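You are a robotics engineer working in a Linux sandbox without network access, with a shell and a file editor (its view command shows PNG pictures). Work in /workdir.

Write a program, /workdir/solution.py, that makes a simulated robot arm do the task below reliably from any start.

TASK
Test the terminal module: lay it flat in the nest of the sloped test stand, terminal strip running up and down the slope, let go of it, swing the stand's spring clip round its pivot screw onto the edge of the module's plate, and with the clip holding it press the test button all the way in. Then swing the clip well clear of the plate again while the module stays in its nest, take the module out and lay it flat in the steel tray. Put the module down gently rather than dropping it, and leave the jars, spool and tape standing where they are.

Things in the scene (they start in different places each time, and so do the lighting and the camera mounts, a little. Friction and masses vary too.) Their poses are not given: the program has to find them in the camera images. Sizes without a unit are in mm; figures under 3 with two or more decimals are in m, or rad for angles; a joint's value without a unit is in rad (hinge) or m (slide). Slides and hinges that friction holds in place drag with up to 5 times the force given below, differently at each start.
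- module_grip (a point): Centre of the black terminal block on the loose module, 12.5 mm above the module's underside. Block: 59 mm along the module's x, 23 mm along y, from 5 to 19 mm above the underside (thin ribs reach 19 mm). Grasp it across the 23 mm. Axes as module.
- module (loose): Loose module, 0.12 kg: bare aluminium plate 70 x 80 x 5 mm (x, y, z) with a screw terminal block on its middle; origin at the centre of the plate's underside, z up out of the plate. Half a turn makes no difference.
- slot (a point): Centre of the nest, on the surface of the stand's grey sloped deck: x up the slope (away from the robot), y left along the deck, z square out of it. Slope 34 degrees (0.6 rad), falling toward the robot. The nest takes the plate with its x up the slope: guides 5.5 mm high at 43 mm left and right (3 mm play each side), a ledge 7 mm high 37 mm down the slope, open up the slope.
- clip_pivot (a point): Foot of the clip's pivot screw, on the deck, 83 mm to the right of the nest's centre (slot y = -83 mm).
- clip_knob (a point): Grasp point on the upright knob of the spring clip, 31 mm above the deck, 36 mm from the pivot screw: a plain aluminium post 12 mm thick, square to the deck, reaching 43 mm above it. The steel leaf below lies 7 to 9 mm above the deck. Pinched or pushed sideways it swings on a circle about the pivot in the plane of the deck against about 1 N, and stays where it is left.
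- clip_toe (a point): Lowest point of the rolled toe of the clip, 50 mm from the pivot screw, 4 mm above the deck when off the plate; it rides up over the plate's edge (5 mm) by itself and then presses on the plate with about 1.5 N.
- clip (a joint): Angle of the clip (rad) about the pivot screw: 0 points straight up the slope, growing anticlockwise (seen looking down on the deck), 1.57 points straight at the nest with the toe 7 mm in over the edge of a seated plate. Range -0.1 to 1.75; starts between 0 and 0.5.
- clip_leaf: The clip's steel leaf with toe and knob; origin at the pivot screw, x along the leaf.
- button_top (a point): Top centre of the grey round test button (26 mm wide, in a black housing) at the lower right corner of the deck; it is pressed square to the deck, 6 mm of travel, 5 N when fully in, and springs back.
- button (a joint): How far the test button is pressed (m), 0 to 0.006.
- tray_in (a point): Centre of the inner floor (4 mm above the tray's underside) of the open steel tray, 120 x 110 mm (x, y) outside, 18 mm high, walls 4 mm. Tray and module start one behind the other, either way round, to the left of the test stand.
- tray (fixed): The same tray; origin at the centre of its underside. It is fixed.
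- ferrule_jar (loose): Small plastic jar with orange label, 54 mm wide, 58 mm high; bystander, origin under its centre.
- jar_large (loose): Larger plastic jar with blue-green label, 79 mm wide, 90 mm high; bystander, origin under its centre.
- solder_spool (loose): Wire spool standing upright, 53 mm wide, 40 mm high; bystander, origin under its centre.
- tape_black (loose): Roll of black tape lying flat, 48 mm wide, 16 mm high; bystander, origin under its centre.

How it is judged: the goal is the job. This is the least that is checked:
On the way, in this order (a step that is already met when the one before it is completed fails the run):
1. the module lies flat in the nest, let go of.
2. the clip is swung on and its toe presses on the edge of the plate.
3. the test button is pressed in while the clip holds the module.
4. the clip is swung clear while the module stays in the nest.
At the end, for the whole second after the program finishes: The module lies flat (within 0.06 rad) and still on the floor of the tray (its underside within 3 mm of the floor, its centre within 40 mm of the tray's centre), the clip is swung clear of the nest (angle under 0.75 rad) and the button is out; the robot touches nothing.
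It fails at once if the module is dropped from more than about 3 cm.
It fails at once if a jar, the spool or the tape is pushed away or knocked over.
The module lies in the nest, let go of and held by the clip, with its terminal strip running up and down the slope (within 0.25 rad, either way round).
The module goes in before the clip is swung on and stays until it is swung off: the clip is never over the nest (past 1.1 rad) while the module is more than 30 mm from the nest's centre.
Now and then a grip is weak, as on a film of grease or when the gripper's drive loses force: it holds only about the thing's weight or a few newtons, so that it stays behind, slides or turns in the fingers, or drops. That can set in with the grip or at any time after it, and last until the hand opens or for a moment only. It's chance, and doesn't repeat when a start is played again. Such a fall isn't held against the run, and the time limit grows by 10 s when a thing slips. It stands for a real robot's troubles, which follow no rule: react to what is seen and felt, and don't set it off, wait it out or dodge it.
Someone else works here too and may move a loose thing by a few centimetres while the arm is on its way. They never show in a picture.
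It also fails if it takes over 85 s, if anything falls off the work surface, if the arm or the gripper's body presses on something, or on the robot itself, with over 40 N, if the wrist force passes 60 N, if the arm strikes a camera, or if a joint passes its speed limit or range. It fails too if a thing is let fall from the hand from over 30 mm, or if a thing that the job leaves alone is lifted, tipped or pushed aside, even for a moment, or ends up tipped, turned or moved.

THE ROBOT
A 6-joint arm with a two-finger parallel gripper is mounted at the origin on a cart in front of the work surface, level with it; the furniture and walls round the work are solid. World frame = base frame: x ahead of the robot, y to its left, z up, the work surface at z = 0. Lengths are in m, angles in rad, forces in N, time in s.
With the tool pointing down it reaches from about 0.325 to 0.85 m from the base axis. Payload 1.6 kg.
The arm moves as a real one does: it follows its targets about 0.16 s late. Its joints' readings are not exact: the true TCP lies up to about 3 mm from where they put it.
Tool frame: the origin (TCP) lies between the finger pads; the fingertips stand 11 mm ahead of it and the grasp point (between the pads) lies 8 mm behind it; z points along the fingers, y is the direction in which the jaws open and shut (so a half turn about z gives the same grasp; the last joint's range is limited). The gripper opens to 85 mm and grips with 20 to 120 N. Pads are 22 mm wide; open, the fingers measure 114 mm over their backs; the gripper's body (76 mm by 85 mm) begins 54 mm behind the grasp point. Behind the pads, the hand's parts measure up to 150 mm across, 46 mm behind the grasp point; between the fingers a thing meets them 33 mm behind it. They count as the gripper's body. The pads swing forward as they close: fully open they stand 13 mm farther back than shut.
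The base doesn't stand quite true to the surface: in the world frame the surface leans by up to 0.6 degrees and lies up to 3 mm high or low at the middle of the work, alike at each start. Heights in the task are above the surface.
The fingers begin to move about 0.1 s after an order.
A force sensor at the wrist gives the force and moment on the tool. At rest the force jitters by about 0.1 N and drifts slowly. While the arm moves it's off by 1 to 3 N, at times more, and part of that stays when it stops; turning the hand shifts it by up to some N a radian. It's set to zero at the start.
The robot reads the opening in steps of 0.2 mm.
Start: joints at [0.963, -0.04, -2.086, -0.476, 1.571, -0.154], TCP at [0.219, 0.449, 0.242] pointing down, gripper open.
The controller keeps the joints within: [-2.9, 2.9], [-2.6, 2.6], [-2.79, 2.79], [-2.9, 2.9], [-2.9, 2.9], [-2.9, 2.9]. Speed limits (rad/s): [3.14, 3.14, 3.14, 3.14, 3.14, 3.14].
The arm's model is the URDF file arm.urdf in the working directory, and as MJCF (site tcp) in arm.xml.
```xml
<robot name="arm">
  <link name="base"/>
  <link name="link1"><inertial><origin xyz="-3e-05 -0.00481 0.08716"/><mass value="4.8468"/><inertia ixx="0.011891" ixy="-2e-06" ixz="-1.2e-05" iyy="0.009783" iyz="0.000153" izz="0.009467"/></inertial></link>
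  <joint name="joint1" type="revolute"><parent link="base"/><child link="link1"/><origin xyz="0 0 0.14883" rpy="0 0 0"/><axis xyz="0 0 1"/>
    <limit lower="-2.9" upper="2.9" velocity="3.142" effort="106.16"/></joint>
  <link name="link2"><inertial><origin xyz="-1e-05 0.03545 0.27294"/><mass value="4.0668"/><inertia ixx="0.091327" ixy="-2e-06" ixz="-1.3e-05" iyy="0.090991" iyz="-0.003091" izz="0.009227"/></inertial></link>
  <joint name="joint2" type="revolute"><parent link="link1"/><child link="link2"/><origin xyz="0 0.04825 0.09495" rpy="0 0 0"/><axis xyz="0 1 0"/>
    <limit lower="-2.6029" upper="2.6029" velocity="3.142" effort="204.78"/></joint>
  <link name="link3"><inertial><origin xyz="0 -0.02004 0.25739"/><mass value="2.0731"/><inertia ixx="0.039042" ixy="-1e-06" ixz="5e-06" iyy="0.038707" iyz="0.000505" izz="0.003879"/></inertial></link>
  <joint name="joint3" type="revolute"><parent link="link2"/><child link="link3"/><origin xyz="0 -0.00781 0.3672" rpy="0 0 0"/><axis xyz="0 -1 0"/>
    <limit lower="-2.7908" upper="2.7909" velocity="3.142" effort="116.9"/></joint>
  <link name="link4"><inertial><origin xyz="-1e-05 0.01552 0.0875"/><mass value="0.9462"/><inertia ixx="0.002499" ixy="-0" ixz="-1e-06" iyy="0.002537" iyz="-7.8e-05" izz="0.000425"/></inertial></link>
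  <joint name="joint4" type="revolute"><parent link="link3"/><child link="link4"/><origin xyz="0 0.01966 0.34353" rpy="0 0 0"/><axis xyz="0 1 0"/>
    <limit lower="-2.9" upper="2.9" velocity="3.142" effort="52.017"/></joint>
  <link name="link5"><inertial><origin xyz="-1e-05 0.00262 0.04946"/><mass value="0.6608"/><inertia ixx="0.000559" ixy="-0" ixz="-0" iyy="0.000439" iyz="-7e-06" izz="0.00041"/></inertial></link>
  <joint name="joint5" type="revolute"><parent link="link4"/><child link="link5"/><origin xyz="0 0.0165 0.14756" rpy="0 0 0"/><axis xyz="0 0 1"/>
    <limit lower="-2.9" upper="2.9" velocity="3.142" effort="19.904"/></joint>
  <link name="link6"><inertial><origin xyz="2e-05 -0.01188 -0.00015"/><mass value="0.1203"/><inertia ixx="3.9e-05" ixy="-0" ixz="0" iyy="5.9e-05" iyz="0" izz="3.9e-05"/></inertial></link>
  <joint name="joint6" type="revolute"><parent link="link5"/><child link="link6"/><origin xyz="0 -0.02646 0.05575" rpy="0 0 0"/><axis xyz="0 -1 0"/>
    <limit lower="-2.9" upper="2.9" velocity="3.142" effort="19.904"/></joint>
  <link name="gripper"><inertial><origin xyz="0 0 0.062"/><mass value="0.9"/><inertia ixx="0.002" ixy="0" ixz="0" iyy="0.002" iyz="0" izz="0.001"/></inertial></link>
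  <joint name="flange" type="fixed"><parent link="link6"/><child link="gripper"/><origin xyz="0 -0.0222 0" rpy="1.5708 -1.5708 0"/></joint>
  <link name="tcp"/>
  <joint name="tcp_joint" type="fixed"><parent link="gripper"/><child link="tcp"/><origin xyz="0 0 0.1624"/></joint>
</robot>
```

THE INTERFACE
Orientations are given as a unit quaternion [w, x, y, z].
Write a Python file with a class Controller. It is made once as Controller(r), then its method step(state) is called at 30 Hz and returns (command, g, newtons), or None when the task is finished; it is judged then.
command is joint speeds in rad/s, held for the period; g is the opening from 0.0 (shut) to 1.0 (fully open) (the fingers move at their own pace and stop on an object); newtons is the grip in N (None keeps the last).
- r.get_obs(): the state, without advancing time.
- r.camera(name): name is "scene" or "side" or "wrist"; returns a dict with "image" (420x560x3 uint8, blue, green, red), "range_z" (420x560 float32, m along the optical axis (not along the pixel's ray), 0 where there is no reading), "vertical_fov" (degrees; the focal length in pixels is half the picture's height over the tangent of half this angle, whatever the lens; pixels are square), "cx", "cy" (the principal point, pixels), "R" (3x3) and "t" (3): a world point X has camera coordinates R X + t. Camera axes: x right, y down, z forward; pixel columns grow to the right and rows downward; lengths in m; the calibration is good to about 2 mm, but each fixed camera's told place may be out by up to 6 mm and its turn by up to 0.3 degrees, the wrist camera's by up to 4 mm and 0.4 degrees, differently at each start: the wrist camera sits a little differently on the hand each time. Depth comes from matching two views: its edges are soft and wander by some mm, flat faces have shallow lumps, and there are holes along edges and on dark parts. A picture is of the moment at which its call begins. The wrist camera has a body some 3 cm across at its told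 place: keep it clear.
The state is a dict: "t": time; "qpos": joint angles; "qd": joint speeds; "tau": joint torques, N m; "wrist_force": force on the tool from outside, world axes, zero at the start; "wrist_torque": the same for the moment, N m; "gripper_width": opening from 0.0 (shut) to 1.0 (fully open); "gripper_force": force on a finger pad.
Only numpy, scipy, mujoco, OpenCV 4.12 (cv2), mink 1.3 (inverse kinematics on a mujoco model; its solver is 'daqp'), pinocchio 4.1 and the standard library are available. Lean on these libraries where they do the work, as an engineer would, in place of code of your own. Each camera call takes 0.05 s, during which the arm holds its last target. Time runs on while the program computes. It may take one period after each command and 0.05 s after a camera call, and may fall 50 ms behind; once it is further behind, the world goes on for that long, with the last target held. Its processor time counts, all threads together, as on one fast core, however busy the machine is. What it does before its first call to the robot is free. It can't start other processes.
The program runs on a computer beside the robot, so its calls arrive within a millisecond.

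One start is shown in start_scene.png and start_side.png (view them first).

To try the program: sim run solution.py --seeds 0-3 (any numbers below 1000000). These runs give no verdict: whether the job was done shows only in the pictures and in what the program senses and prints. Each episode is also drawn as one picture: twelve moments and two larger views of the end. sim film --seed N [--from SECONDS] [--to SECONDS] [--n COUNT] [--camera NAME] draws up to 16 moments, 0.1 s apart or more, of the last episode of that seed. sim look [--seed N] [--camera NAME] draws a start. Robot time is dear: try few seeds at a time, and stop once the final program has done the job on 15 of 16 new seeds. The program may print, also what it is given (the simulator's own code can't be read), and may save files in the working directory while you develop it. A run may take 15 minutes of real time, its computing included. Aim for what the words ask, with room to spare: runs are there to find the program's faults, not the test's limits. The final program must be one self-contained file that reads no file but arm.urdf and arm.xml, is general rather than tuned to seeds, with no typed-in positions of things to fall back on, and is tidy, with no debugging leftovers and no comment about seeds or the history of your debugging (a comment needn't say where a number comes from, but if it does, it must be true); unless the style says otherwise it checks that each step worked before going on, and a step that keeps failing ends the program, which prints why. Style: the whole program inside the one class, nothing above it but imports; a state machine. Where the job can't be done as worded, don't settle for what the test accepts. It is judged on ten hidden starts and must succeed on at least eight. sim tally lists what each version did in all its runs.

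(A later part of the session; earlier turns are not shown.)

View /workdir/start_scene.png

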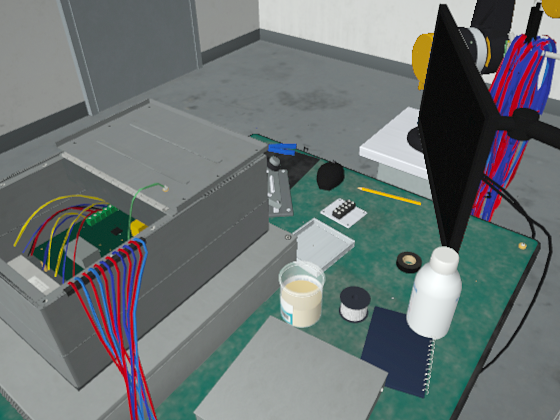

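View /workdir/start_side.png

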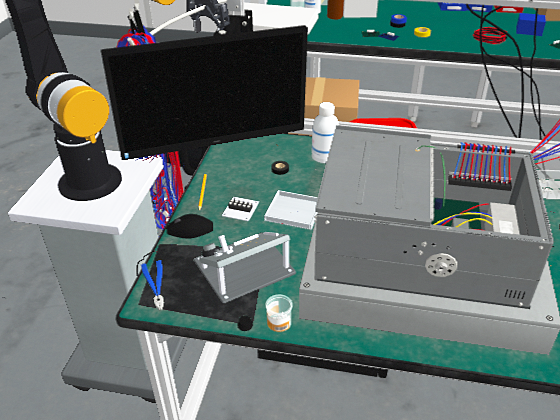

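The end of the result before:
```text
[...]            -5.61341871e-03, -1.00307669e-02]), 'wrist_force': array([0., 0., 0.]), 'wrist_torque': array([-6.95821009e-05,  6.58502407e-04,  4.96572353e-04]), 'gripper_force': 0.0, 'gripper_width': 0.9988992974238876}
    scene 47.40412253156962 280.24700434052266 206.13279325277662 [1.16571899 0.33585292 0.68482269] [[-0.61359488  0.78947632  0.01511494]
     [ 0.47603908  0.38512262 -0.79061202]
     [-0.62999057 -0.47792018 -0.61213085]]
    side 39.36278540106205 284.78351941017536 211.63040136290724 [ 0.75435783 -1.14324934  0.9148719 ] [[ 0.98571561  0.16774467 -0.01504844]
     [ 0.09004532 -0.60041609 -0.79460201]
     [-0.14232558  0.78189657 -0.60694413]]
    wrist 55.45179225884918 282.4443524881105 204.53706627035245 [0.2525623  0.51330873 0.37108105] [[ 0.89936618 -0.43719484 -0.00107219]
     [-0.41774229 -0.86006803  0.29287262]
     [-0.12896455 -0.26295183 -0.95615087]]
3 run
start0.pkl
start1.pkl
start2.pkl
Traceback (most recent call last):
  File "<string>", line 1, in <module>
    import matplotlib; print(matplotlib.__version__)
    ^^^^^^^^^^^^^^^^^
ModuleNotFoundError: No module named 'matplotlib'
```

```bash
cd /workdir; cat > dev/util.py <<'E'
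import numpy as np, pickle, cv2, mujoco
def load(p): return pickle.load(open(p,'rb'))
def cloud(c):
    z=c['range_z']; f=210/np.tan(np.radians(c['vertical_fov'])/2)
    v,u=np.mgrid[:420,:560]
    P=np.stack([(u-c['cx'])/f*z,(v-c['cy'])/f*z,z],-1)
    return (P-np.array(c['t']))@np.array(c['R']), z>0
def topview(cs,x0,x1,y0,y1,res,zr=(0,0.5),zmax=2,grid=.1):
    H=int((x1-x0)/res);W=int((y1-y0)/res)
    img=np.zeros((H,W,3),np.uint8);hm=np.full((H,W),-9.)
    Ps=[];Cs=[]
    for c in cs:
        P,m=cloud(c);Ps.append(P[m]);Cs.append(c['image'][m])
    P=np.concatenate(Ps);C=np.concatenate(Cs)
    o=np.argsort(P[:,2]);P=P[o];C=C[o]
    i=((x1-P[:,0])/res).astype(int);j=((y1-P[:,1])/res).astype(int)
    k=(i>=0)&(i<H)&(j>=0)&(j<W)&(P[:,2]>-.05)&(P[:,2]<zmax)
    img[i[k],j[k]]=C[k];hm[i[k],j[k]]=P[k,2]
    h=cv2.applyColorMap(np.clip((hm-zr[0])/(zr[1]-zr[0])*255,0,255).astype(np.uint8),cv2.COLORMAP_TURBO);h[hm<-1]=0
    for im in(img,h):
        for x in np.arange(np.ceil(x0/grid)*grid,x1,grid):
            ii=int((x1-x)/res);cv2.line(im,(0,ii),(8,ii),(255,255,255));cv2.putText(im,'%.2f'%x,(10,ii+4),0,.4,(255,255,255))
            for y in np.arange(np.ceil(y0/grid)*grid,y1,grid):
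                cv2.drawMarker(im,(int((y1-y)/res),ii),(255,0,255),0,5)
        for y in np.arange(np.ceil(y0/grid)*grid,y1,grid):
            jj=int((y1-y)/res);cv2.putText(im,'%.2f'%y,(jj-15,12),0,.4,(255,255,255))
    return img,h
E
cat > dev/v1.py <<'E'
from util import *
d=load('../data/start0.pkl')
a,b=topview([d['scene'],d['side'],d['wrist']],-.2,1.1,-.6,.8,.002,zr=(0,.7))
cv2.imwrite('../pics/a.png',np.hstack([a,b]))
ims=[]
for k in range(3):
    d=load(f'../data/start{k}.pkl')
    ims.append(cv2.resize(d['side']['image'][150:350,130:350],None,fx=2.5,fy=2.5,interpolation=cv2.INTER_CUBIC))
cv2.imwrite('../pics/b.png',np.hstack(ims))
d=load('../data/start0.pkl')
ims=[]
for n in('scene','side','wrist'):
    P,m=cloud(d[n]);h=cv2.applyColorMap(np.clip(P[...,2]/.7*255,0,255).astype(np.uint8),cv2.COLORMAP_TURBO);h[~m]=0
    ims.append(np.vstack([d[n]['image'],h]))
cv2.imwrite('../pics/c.png',np.hstack(ims))
E
cd dev; python v1.py
```

View /workdir/pics/a.png

View /workdir/pics/b.png

View /workdir/pics/c.png

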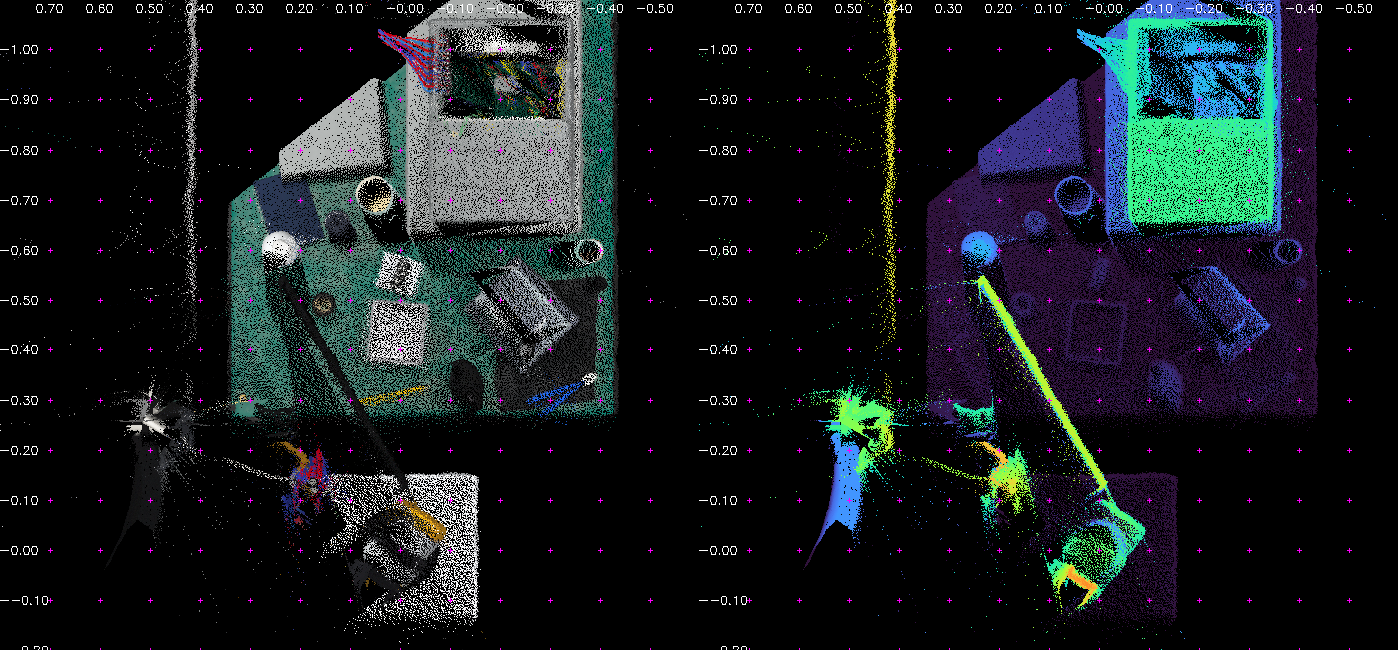

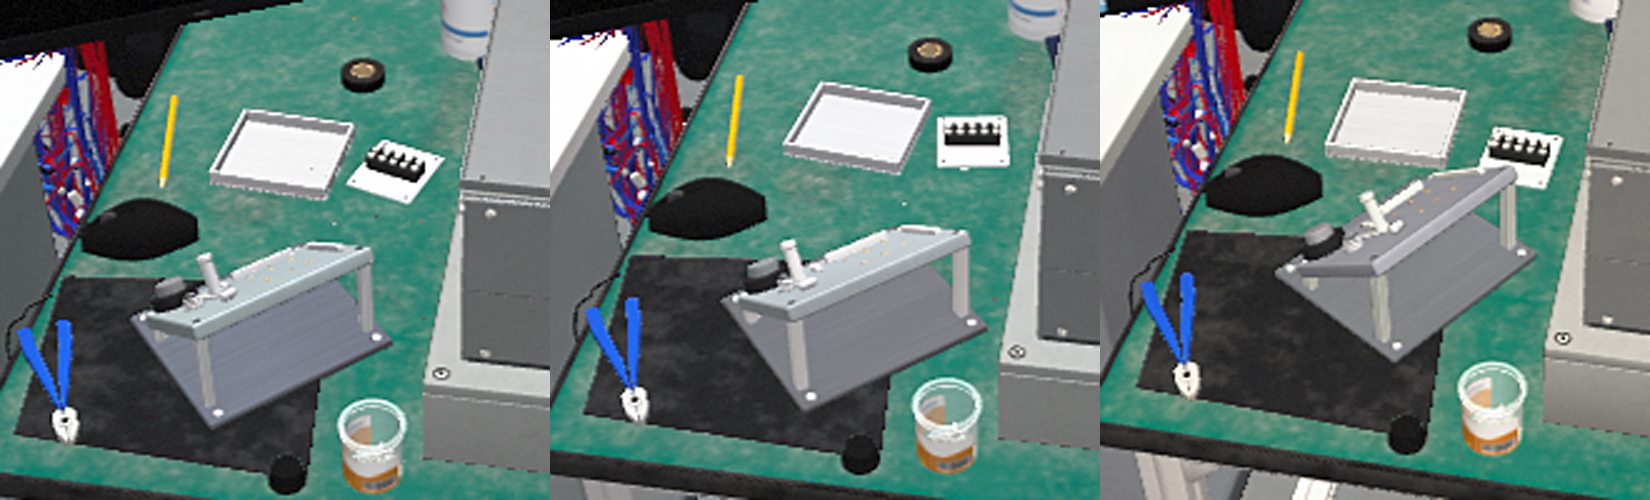

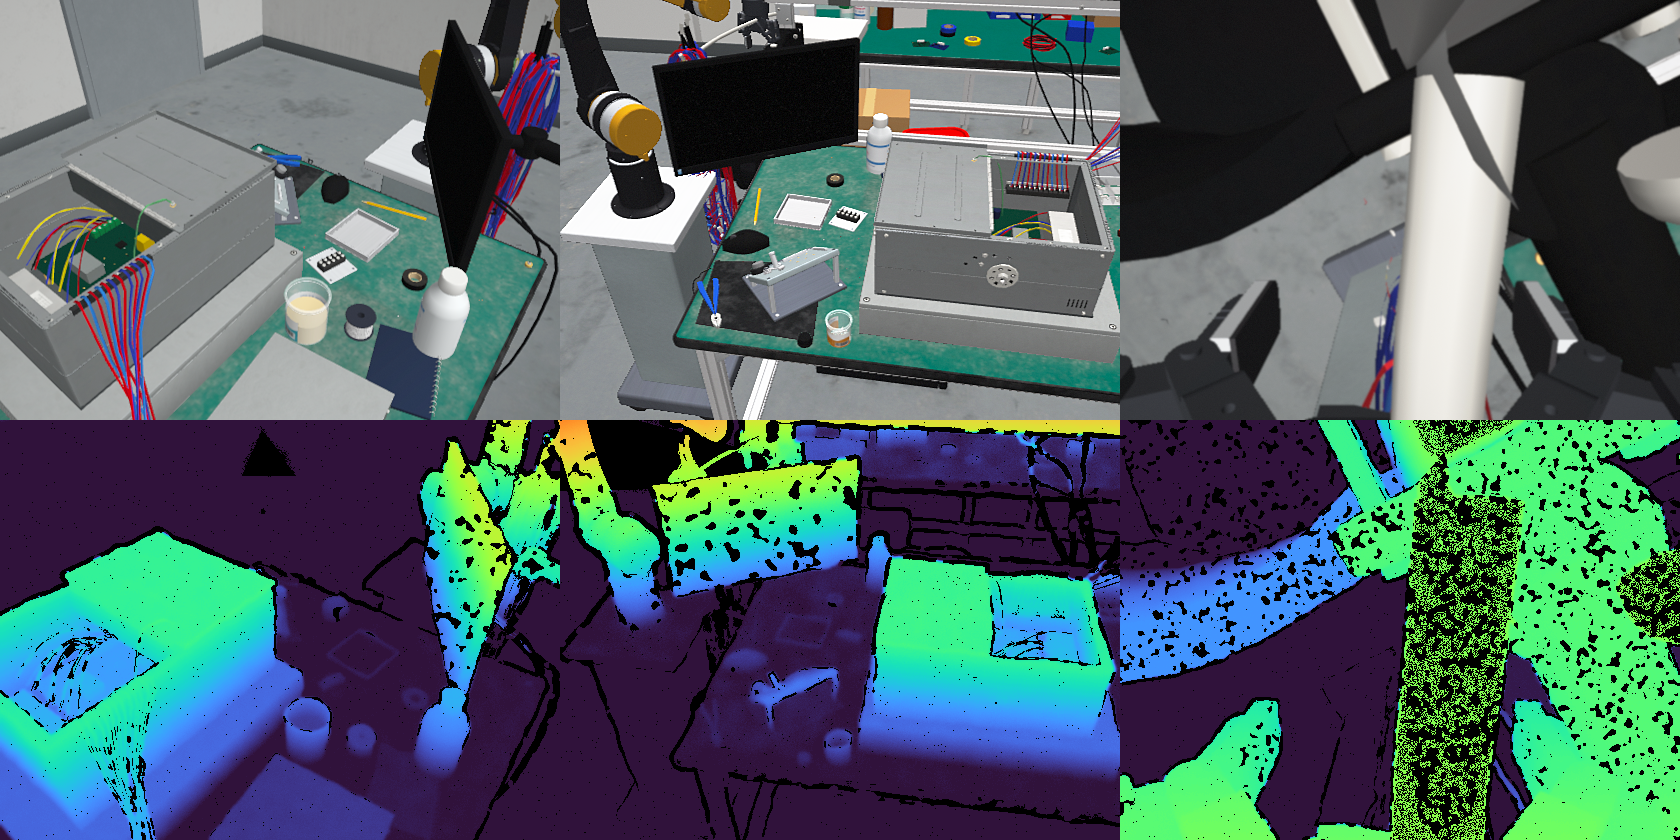

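```bash
cd /workdir/dev; cat > v2.py <<'E'
from util import *
np.set_printoptions(precision=4,suppress=True)
m=mujoco.MjModel.from_xml_path('../arm.xml');D=mujoco.MjData(m)
for k in range(3):
    d=load(f'../data/start{k}.pkl')
    D.qpos[:]=d['st']['qpos'];mujoco.mj_forward(m,D)
    R=D.site_xmat[0].reshape(3,3);p=D.site_xpos[0]
    c=d['wrist'];Rc=np.array(c['R']).T;pc=-Rc@c['t']
    print(p,R,R.T@(pc-p),R.T@Rc,D.xpos,sep='\n') if k==0 else None
    P,ok=cloud(d['side']);P=P[ok]
    a=np.array([.12,0]);b=np.array([.55,.24]);u=(b-a)/np.linalg.norm(b-a);n=np.array([-u[1],u[0]])
    s=(P[:,:2]-a)@u;t=(P[:,:2]-a)@n
    k_=(abs(t)<.03)&(s>.02)&(s<.5)&(P[:,2]>.05)
    print('monitor z',np.percentile(P[k_,2],[.2,1,99,99.8]),np.percentile(t[k_],[1,50,99]))
    k_=(P[:,0]>.55)&(P[:,0]<.8)&(P[:,1]<-.08)&(P[:,1]>-.3)
    for z0,z1 in((.02,.06),(.06,.09),(.12,.2),(.2,.3),(.3,.4)):
        q=k_&(P[:,2]>z0)&(P[:,2]<z1)&(P[:,0]>.6)
        if q.any():print(z0,z1,np.percentile(P[q,0],[1,10]),P[q,2].max())
d=load('../data/start0.pkl')
# elevation views
ims=[]
Ps=[];Cs=[]
for n in('scene','side','wrist'):
    P,ok=cloud(d[n]);Ps.append(P[ok]);Cs.append(d[n]['image'][ok])
P=np.concatenate(Ps);C=np.concatenate(Cs)
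k=(P[:,0]>-.2)&(P[:,0]<.6)&(P[:,1]>-.2)&(P[:,1]<.8)&(P[:,2]>-.1)&(P[:,2]<.8);P=P[k];C=C[k]
for ax in(0,1):
    im=np.full((600,670,3),(255,200,200),np.uint8)
    im[((.8-P[:,2])/.0015).astype(int).clip(0,599),((P[:,ax]+.2)/.0015).astype(int).clip(0,669)]=C
    for z in np.arange(0,.8,.1):cv2.putText(im,'%.1f'%z,(0,int((.8-z)/.0015)),0,.4,(0,0,255))
    for z in np.arange(-.1,.8,.1):cv2.putText(im,'|%.1f'%z,(int((z+.2)/.0015),590),0,.4,(0,0,255))
    ims.append(im)
cv2.imwrite('../pics/a.png',np.hstack(ims))
E
python v2.py
```

View /workdir/pics/a.png

```text
[0.2176 0.4487 0.2406]
[[ 0.4373  0.8993 -0.0039]
 [ 0.8993 -0.4374 -0.003 ]
 [-0.0044 -0.0022 -1.    ]]
[ 0.0728  0.0029 -0.1308]
[[ 0.0002 -0.9574 -0.2887]
 [ 1.     -0.0002  0.0012]
 [-0.0012 -0.2887  0.9574]]
[[ 0.      0.      0.    ]
 [ 0.      0.      0.1488]
 [-0.0396  0.0275  0.2438]
 [-0.0416  0.0111  0.6107]
 [ 0.1161  0.2729  0.4526]
 [ 0.1867  0.4035  0.4519]
 [ 0.2183  0.4493  0.4252]
 [ 0.2183  0.4492  0.403 ]]
monitor z [0.0878 0.101  0.3858 0.3884] [-0.0173 -0.0071  0.0118]
0.02 0.06 [0.6207 0.6221] 0.05939753362198087
0.06 0.09 [0.6309 0.6335] 0.08984173934559211
0.12 0.2 [0.6449 0.6452] 0.19482580555868675
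0.2 0.3 [0.6603 0.6742] 0.2798736066627281
monitor z [0.0847 0.102  0.3885 0.3919] [-0.0222 -0.0111  0.0101]
0.02 0.06 [0.6164 0.6179] 0.05951471151591423
0.06 0.09 [0.6269 0.6294] 0.08991443961504081
0.2 0.3 [0.6572 0.6711] 0.2815968917563993
monitor z [0.0796 0.0962 0.3849 0.3879] [-0.0257 -0.0163  0.005 ]
0.02 0.06 [0.6177 0.6211] 0.058013740311007124
0.06 0.09 [0.6314 0.6329] 0.08990261794361745
0.12 0.2 [0.6434 0.6445] 0.19777032073595271
0.2 0.3 [0.662  0.6758] 0.2789815515832123
```

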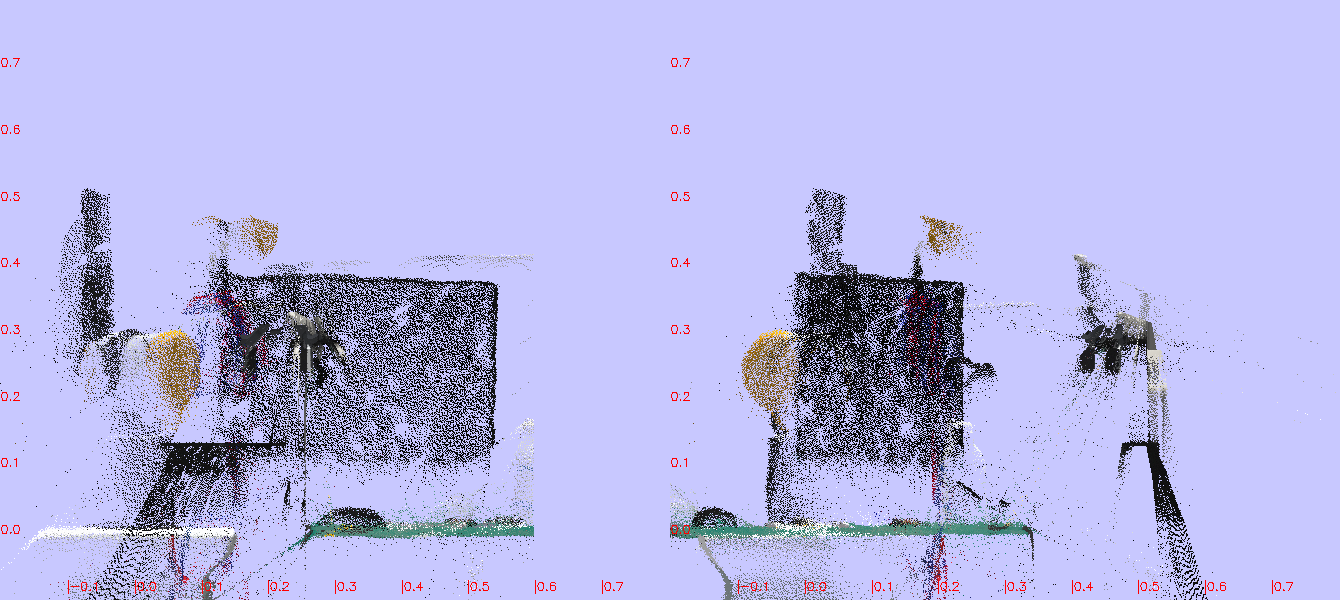

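```bash
cd /workdir; for s in 3 4 5 6 7 8 9 10 11 12 13 14; do sim look --seed $s --camera side; done > /tmp/l.txt; python - <<'E'
import cv2,numpy as np
fs=[l.split()[-1] for l in open('/tmp/l.txt')]
ims=[cv2.resize(cv2.imread(f)[150:340,140:340],None,fx=2,fy=2,interpolation=cv2.INTER_CUBIC) for f in fs]
cv2.imwrite('pics/a.png',np.vstack([np.hstack(ims[i:i+4]) for i in(0,4,8)]))
E
```

View /workdir/pics/a.png

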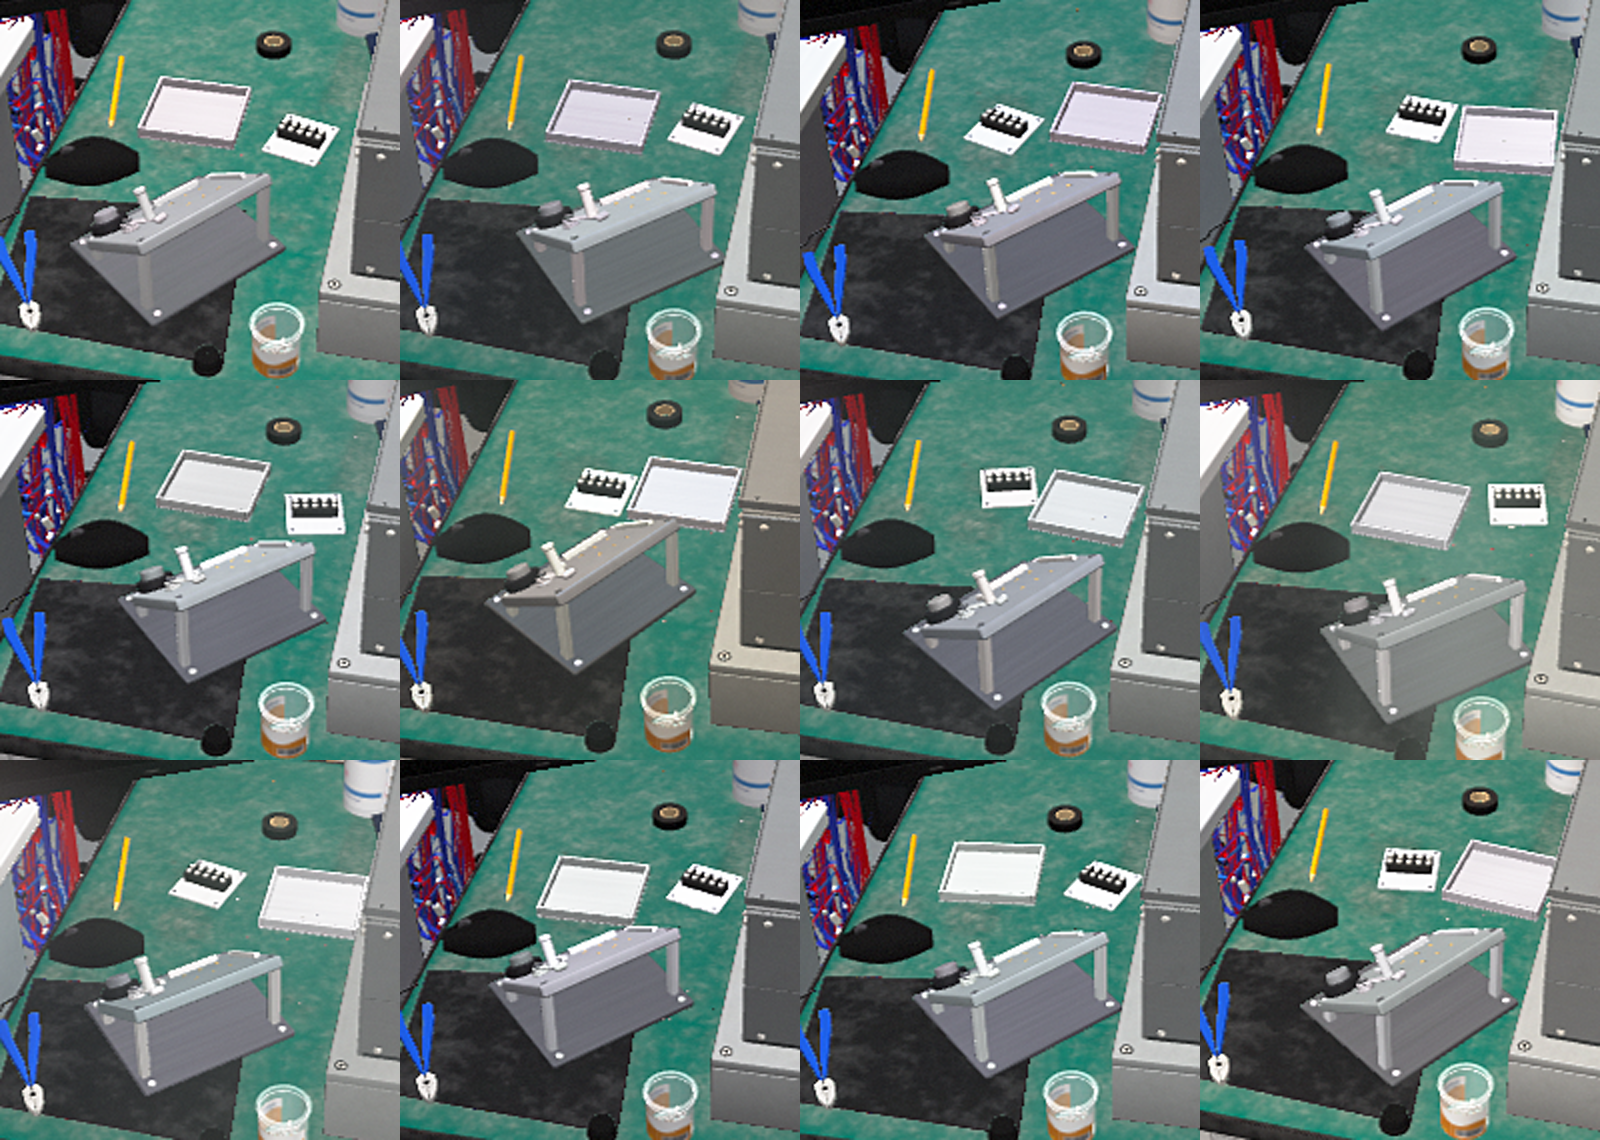

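```bash
cd /workdir/dev; cat > base.py <<'E'
import numpy as np, pickle, mujoco, mink, time
from scipy.spatial.transform import Rotation as Rot
class Base:
    def __init__(s,r):
        s.r=r; s.m=mujoco.MjModel.from_xml_path('arm.xml'); s.d=mujoco.MjData(s.m)
        s.cfg=mink.Configuration(s.m); s.task=mink.FrameTask('tcp','site',1.,.3); s.lim=[mink.ConfigurationLimit(s.m)]
        s.g=1.;s.N=40.;s.gen=None;s.log=[];s.shots=[]
    def fk(s,q):
        s.d.qpos[:]=q;mujoco.mj_kinematics(s.m,s.d);T=np.eye(4);T[:3,:3]=s.d.site_xmat[0].reshape(3,3);T[:3,3]=s.d.site_xpos[0];return T
    def ik(s,T,q,n=30):
        s.cfg.update(q);s.task.set_target(mink.SE3.from_matrix(T))
        for i in range(n):
            v=mink.solve_ik(s.cfg,[s.task],1.,'daqp',1e-6,limits=s.lim)
            v=v*min(1,.4/max(abs(v).max(),1e-9))
            s.cfg.integrate_inplace(v,1.)
            if abs(v).max()<1e-4:break
        return s.cfg.q.copy()
    def pose(s,p,yaw,tilt=0):
        T=np.eye(4);T[:3,3]=p;T[:3,:3]=Rot.from_euler('ZYX',[yaw,-tilt,np.pi]).as_matrix();return T
    def movej(s,q,dur):
        q0=s.q.copy();n=int(dur*30)
        for i in range(1,n+1):
            u=i/n;yield q0+(q-q0)*(10*u**3-15*u**4+6*u**5)
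    def movel(s,T,dur):
        T0=s.fk(s.q);n=int(dur*30);w=Rot.from_matrix(T0[:3,:3].T@T[:3,:3]).as_rotvec()
        for i in range(1,n+1):
            u=i/n;u=10*u**3-15*u**4+6*u**5;X=np.eye(4);X[:3,3]=T0[:3,3]*(1-u)+u*T[:3,3];X[:3,:3]=T0[:3,:3]@Rot.from_rotvec(w*u).as_matrix()
            yield s.ik(X,s.q,3)
    def wait(s,t):
        for i in range(int(t*30)):yield s.q
    def shot(s,name,cams=('wrist',)):
        d={n:s.r.camera(n) for n in cams};d['st']=s.st;d['name']=name;d['T']=s.fk(s.st['qpos']);s.shots.append(d)
    def resid(s):
        s.d.qpos[:]=s.st['qpos'];s.d.qvel[:]=0;mujoco.mj_forward(s.m,s.d);return s.st['tau']-s.d.qfrc_bias
    def step(s,st):
        s.st=st
        if s.gen is None: s.q=st['qpos'].copy();s.gen=s.run()
        s.log.append(dict(st,qc=s.q.copy(),res=s.resid()))
        try:q=next(s.gen)
        except StopIteration:q=None
        if q is None or np.linalg.norm(st['wrist_force'])>30 or abs(s.log[-1]['res']).max()>25:
            import os
            k=len([f for f in os.listdir('/workdir/data') if f.startswith('ex')])
            pickle.dump((s.log,s.shots),open(f'/workdir/data/ex{k}.pkl','wb'));print('saved',k,st['t'],q is None);return None
        v=(q-s.q)*30;s.q=q.copy();return v,s.g,s.N
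E
cat > e1.txt <<'E'
class Controller(Base):
    def run(s):
        s.shot('start',('side','scene'))
        T=s.fk(s.q);T[2,3]=.47
        yield from s.movel(T,1.5)
        s.shot('up',('side','wrist'))
        yield from s.movej(s.ik(s.pose([.48,-.10,.47],-.2),s.q),2.5)
        yield from s.movel(s.pose([.47,-.10,.30],-.2),1.5)
        yield from s.wait(.5)
        s.shot('high',('side','wrist','scene'))
        yield from s.movel(s.pose([.47,-.0,.18],0),2.)
        yield from s.wait(.5)
        s.shot('table',('side','wrist','scene'))
        yield from s.movel(s.pose([.43,-.0,.08],0),2.)
        yield from s.wait(.5)
        s.shot('tray',('side','wrist','scene'))
        yield from s.movel(s.pose([.55,-.0,.08],0),2.)
        yield from s.wait(.5)
        s.shot('mod',('side','wrist','scene'))
        yield from s.movel(s.pose([.45,-.1,.2],-.3,.2),1.5)
        yaw=-.72
        S=Rot.from_euler('ZY',[yaw,-.6]).as_matrix();c=np.array([.46,-.22,.06])
        for nm,o,t in(('s1',[0,-.02,.17],.45),('s2',[0,-.02,.11],.45),('s3',[-.01,-.03,.11],.6)):
            yield from s.movel(s.pose(c+S@o,yaw,t),1.5)
            yield from s.wait(.5)
            s.shot(nm,('side','wrist','scene'))
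        for g in(.5,.2,0):
            s.g=g
            yield from s.wait(1)
            s.shot('g',('wrist',))
E
cat base.py e1.txt > e1.py; cd ..; sim run dev/e1.py --seeds 0
```

```text
seed 0: ran (0.82 s)
  peaks (forces smoothed over 0.04 s; joint_speed as a share of its limit): {'wrist_N': 41.95, 'joint_speed': 0.32}
  printed:
    saved 0 0.7667 False
seed 0 drawn, picture: /workdir/pics/film_4_0.png
1 run
```

```bash
cd /workdir/dev; cat > pl.py <<'E'
from util import *
import sys
np.set_printoptions(precision=3,suppress=True,linewidth=200)
m=mujoco.MjModel.from_xml_path('../arm.xml');D=mujoco.MjData(m)
def fk(q):
    D.qpos[:]=q;mujoco.mj_kinematics(m,D);return D.site_xpos[0].copy()
log,shots=load(f'../data/ex{sys.argv[1]}.pkl')
for l in log[::int(sys.argv[2])]: print('%.2f'%l['t'],fk(l['qpos']),(fk(l['qc'])-fk(l['qpos']))*1e3,l['wrist_force'].round(1),l['res'].round(1),'%.3f %.1f'%(l['gripper_width'],l['gripper_force']))
E
python pl.py 0 1
```

View /workdir/pics/film_4_0.png

```text
0.00 [0.218 0.449 0.241] [0. 0. 0.] [0. 0. 0.] [-0.1 -4.3 -0.1 -0.2 -0.   0. ] 0.999 0.0
0.13 [0.218 0.449 0.241] [0.007 0.    0.022] [-0.1 -0.1  0.1] [-0.1 -4.4 -0.1 -0.2 -0.  -0. ] 0.999 0.0
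0.17 [0.218 0.449 0.241] [0.003 0.002 0.183] [0.1 0.  0. ] [-0.1 -4.4 -0.1 -0.1  0.   0. ] 0.999 0.0
0.20 [0.218 0.449 0.241] [0.002 0.002 0.598] [-0.2  0.  -0.2] [-0.1 -4.4  0.1 -0.1 -0.  -0. ] 0.999 0.0
0.23 [0.218 0.449 0.241] [0.005 0.004 1.361] [-0.2 -0.  -0.2] [-0.2 -4.6  0.8  0.1 -0.   0. ] 0.999 0.0
0.27 [0.218 0.449 0.241] [0.007 0.005 2.496] [ 0.  -0.2 -0.2] [-0.4 -4.8  2.6  0.6 -0.1  0. ] 0.999 0.0
0.30 [0.218 0.449 0.241] [0.025 0.03  4.039] [-0.2 -0.1 -0.2] [-0.6 -5.1  3.7  0.8 -0.2 -0. ] 0.999 0.0
0.33 [0.218 0.449 0.241] [0.038 0.052 5.87 ] [-0.3  0.  -0.3] [-0.9 -5.5  4.   0.8 -0.3  0. ] 0.999 0.0
0.37 [0.218 0.449 0.242] [-0.003 -0.007  7.843] [-0.5  0.6 -0. ] [-1.1 -5.6  4.   0.8 -0.4 -0. ] 0.999 0.0
0.40 [0.218 0.449 0.244] [-0.104 -0.095  9.984] [-0.7 -0.   0. ] [-1.4 -5.7  4.   0.8 -0.3 -0. ] 0.999 0.0
0.43 [0.218 0.449 0.246] [-0.22  -0.192 12.267] [-0.2 -0.5 -0.1] [-1.6 -5.8  4.1  0.8 -0.3  0. ] 0.999 0.0
0.47 [0.218 0.449 0.248] [-0.33  -0.294 14.705] [-0.2 -0.1 -0.7] [-1.8 -5.9  4.2  0.8 -0.3  0. ] 0.999 0.0
0.50 [0.218 0.449 0.251] [-0.431 -0.391 17.237] [-0.2  0.2 -0.3] [-1.8 -5.9  4.2  0.8 -0.3  0. ] 0.999 0.0
0.53 [0.218 0.449 0.255] [-0.537 -0.469 19.839] [-0.3  0.8 -2.3] [-1.7 -5.8  4.2  0.8 -0.3 -0. ] 0.999 0.0
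0.57 [0.218 0.449 0.259] [-0.596 -0.522 22.508] [ 0.   1.1 -2.3] [-1.7 -5.8  4.3  0.8 -0.3  0. ] 0.999 0.0
0.60 [0.218 0.449 0.264] [-0.632 -0.557 25.187] [-1.  -0.1 -0.8] [-1.7 -5.7  4.4  0.8 -0.3  0. ] 0.999 0.0
0.63 [0.218 0.449 0.269] [-0.666 -0.592 27.778] [-0.7  1.1 -1.4] [-1.7 -5.7  4.4  0.8 -0.3 -0. ] 0.999 0.0
0.67 [0.218 0.449 0.275] [-0.71  -0.642 30.205] [-0.3  0.8  0. ] [-1.7 -5.5  4.4  0.8 -0.3  0. ] 0.999 0.0
0.70 [0.218 0.449 0.281] [-0.749 -0.701 32.451] [-1.3 -0.  -0.6] [-1.8 -5.4  4.4  0.8 -0.4 -0. ] 0.999 0.0
0.73 [0.218 0.449 0.288] [-0.8   -0.768 34.464] [-1.4 -0.9 -0.7] [-1.7 -5.2  4.3  0.8 -0.3 -0. ] 0.999 0.0
0.77 [0.218 0.449 0.294] [-0.027 -0.416 37.352] [-20.   -1.  -39.8] [-1.7 -7.9  6.2 -6.2 -2.6  0. ] 0.999 0.0
```

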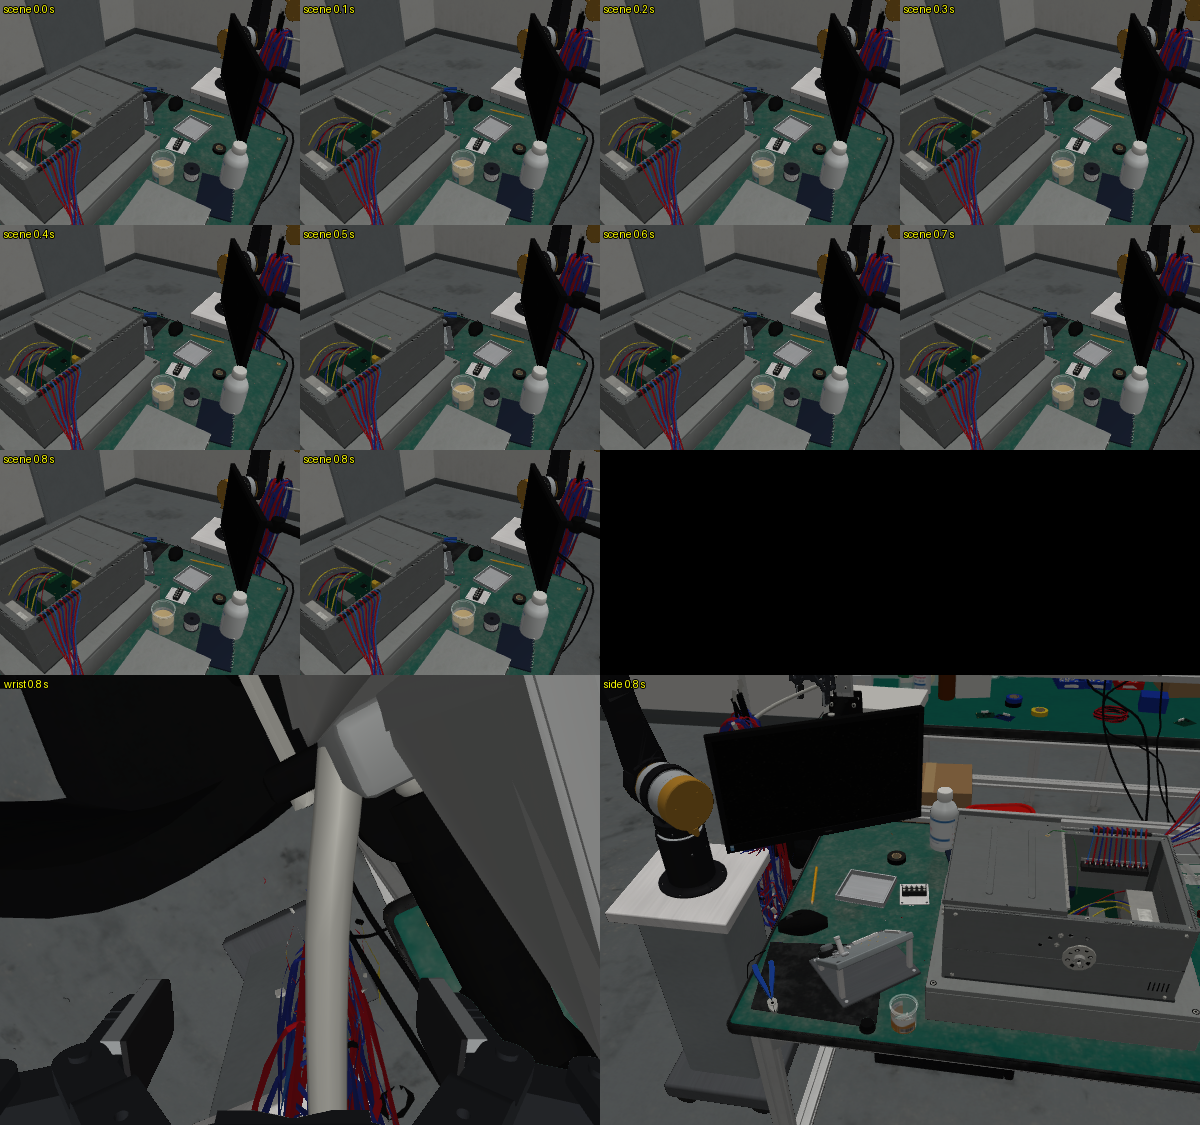

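```bash
cd /workdir/dev; cat > v3.py <<'E'
from util import *
ims=[]
for k in range(3):
    d=load(f'../data/start{k}.pkl')
    ims.append(cv2.resize(d['side']['image'][0:90,100:260],None,fx=3.5,fy=3.5,interpolation=cv2.INTER_CUBIC))
a=np.hstack(ims)
d=load('../data/start0.pkl')
Ps=[];Cs=[]
for k in range(3):
  d=load(f'../data/start{k}.pkl')
  for n in('scene','side','wrist'):
    P,ok=cloud(d[n]);z=d[n]['range_z']
    ok&=(cv2.dilate(z,np.ones((3,3)))-cv2.erode(np.where(ok,z,99).astype('f4'),np.ones((3,3))))<.012*np.maximum(z,.3)/.5
    Ps.append(P[ok]);Cs.append(d[n]['image'][ok])
P=np.concatenate(Ps);C=np.concatenate(Cs)
k=(P[:,0]>-.0)&(P[:,0]<.56)&(P[:,1]>.2)&(P[:,1]<.76)&(P[:,2]>0.0)&(P[:,2]<.56);P=P[k];C=C[k]
ims=[]
for ax,ay,ox,oy in((0,1,0,.76),(0,2,0,.56),(1,2,.2,.56)):
    im=np.full((560,560,3),(255,200,200),np.uint8)
    im[((oy-P[:,ay])/.001).astype(int).clip(0,559),((P[:,ax]-ox)/.001).astype(int).clip(0,559)]=C
    for z in np.arange(0,.8,.1):cv2.putText(im,'_%.1f'%z,(0,int((oy-z)/.001)),0,.4,(0,0,255))
    for z in np.arange(-.1,.8,.1):cv2.putText(im,'|%.1f'%z,(int((z-ox)/.001),550),0,.4,(0,0,255))
    ims.append(im)
cv2.imwrite('../pics/a.png',np.vstack([a,np.hstack(ims)]))
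E
python v3.py; cd ..; sim film --seed 0 --camera wrist --n 4; sim look --seed 0 --camera top
```

View /workdir/pics/a.png

```text
picture: /workdir/pics/part_0_0.png
refused: cameras: scene, side, wrist
```

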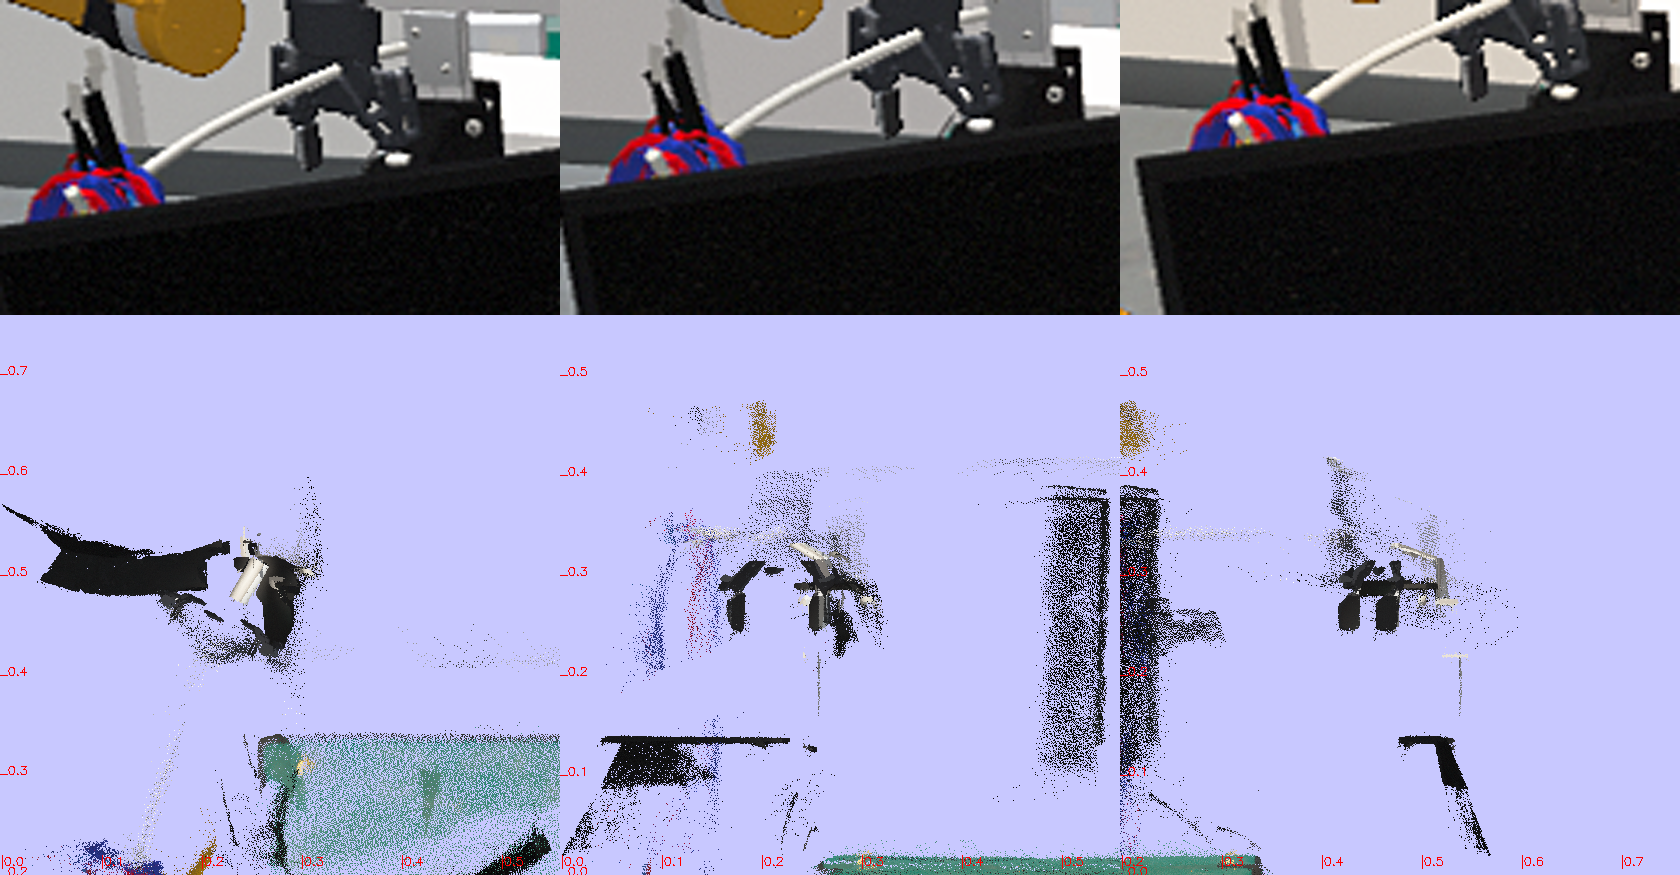

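```bash
cd /workdir/dev; cat > v4.py <<'E'
from util import *
np.set_printoptions(precision=3,suppress=True,linewidth=200)
log,shots=load('../data/ex0.pkl')
l=log[-1];F=l['wrist_force'];M=l['wrist_torque'];print(F,M,log[-2]['wrist_torque'])
r=np.cross(F,M)/(F@F);print('closest pt rel sensor',r,'dir',F/np.linalg.norm(F))
ims=[]
for k in range(3):
    d=load(f'../data/start{k}.pkl')
    P,ok=cloud(d['side'])
    for v in range(0,24,3): print(k,v,[P[v,u] if ok[v,u] else None for u in (225,250,300,400)])
d=load('../data/start0.pkl')
cv2.imwrite('../pics/a.png',cv2.resize(d['side']['image'][0:130,100:560],None,fx=3.5,fy=3.5,interpolation=cv2.INTER_CUBIC))
E
python v4.py
```

View /workdir/pics/a.png

```text
[-19.964  -1.008 -39.844] [-0.016  3.151  0.197] [ 0.007 -0.01   0.   ]
closest pt rel sensor [ 0.063  0.002 -0.032] dir [-0.448 -0.023 -0.894]
0 0 [array([0.317, 0.418, 0.407]), None, array([0.523, 0.409, 0.418]), array([0.783, 0.417, 0.425])]
0 3 [None, None, array([0.521, 0.422, 0.406]), array([0.783, 0.414, 0.419])]
0 6 [array([0.289, 0.51 , 0.36 ]), array([0.163, 1.358, 0.08 ]), None, array([0.784, 0.411, 0.412])]
0 9 [array([0.289, 0.507, 0.353]), array([0.162, 1.358, 0.067]), None, None]
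0 12 [array([0.287, 0.514, 0.342]), array([0.159, 1.368, 0.051]), array([0.391, 1.298, 0.084]), None]
0 15 [array([0.287, 0.513, 0.333]), array([0.168, 1.328, 0.052]), array([0.388, 1.32 , 0.064]), array([0.809, 1.517, 0.015])]
0 18 [array([0.288, 0.505, 0.327]), array([0.182, 1.267, 0.06 ]), array([0.386, 1.331, 0.047]), array([0.81 , 1.496, 0.008])]
0 21 [array([0.287, 0.505, 0.318]), array([0.19 , 1.231, 0.06 ]), array([0.396, 1.263, 0.058]), array([0.811, 1.457, 0.009])]
1 0 [array([0.269, 0.511, 0.348]), array([0.143, 1.36 , 0.07 ]), array([0.364, 1.341, 0.083]), array([0.784, 1.586, 0.017])]
1 3 [array([0.27 , 0.503, 0.342]), array([0.144, 1.35 , 0.06 ]), array([0.367, 1.32 , 0.077]), array([0.784, 1.539, 0.019])]
1 6 [array([0.269, 0.503, 0.333]), array([0.145, 1.343, 0.049]), array([0.365, 1.329, 0.062]), array([0.785, 1.508, 0.016])]
1 9 [array([0.269, 0.502, 0.325]), array([0.165, 1.255, 0.067]), array([0.37 , 1.298, 0.06 ]), array([0.785, 1.463, 0.018])]
1 12 [array([0.269, 0.501, 0.317]), None, array([0.377, 1.251, 0.063]), array([0.786, 1.434, 0.015])]
1 15 [array([0.266, 0.505, 0.306]), None, array([0.381, 1.22 , 0.062]), array([0.786, 1.363, 0.027])]
1 18 [array([0.267, 0.501, 0.299]), None, array([0.388, 1.175, 0.065]), array([0.785, 1.287, 0.041])]
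1 21 [array([0.279, 0.456, 0.307]), None, array([0.391, 1.153, 0.061]), array([0.786, 1.273, 0.033])]
2 0 [array([0.277, 0.416, 0.346]), None, array([0.349, 1.223, 0.066]), array([0.749, 1.427, 0.015])]
2 3 [array([0.278, 0.41 , 0.34 ]), None, array([0.352, 1.203, 0.061]), array([0.75 , 1.422, 0.004])]
2 6 [array([0.276, 0.412, 0.331]), array([0.302, 0.587, 0.269]), array([0.355, 1.189, 0.054]), array([0.752, 1.335, 0.023])]
2 9 [array([0.277, 0.41 , 0.323]), array([0.314, 0.539, 0.278]), array([0.361, 1.154, 0.055]), array([0.753, 1.261, 0.038])]
2 12 [array([0.276, 0.411, 0.314]), array([0.319, 0.518, 0.277]), array([0.365, 1.126, 0.053]), array([0.754, 1.227, 0.038])]
2 15 [array([0.273, 0.418, 0.303]), array([0.322, 0.507, 0.273]), array([0.37 , 1.098, 0.052]), array([0.755, 1.229, 0.025])]
2 18 [None, array([0.321, 0.509, 0.263]), array([0.38 , 1.043, 0.062]), array([0.757, 1.234, 0.012])]
2 21 [array([0.273, 0.414, 0.288]), array([0.32 , 0.511, 0.253]), array([0.485, 0.423, 0.297]), array([0.758, 1.219, 0.005])]
```

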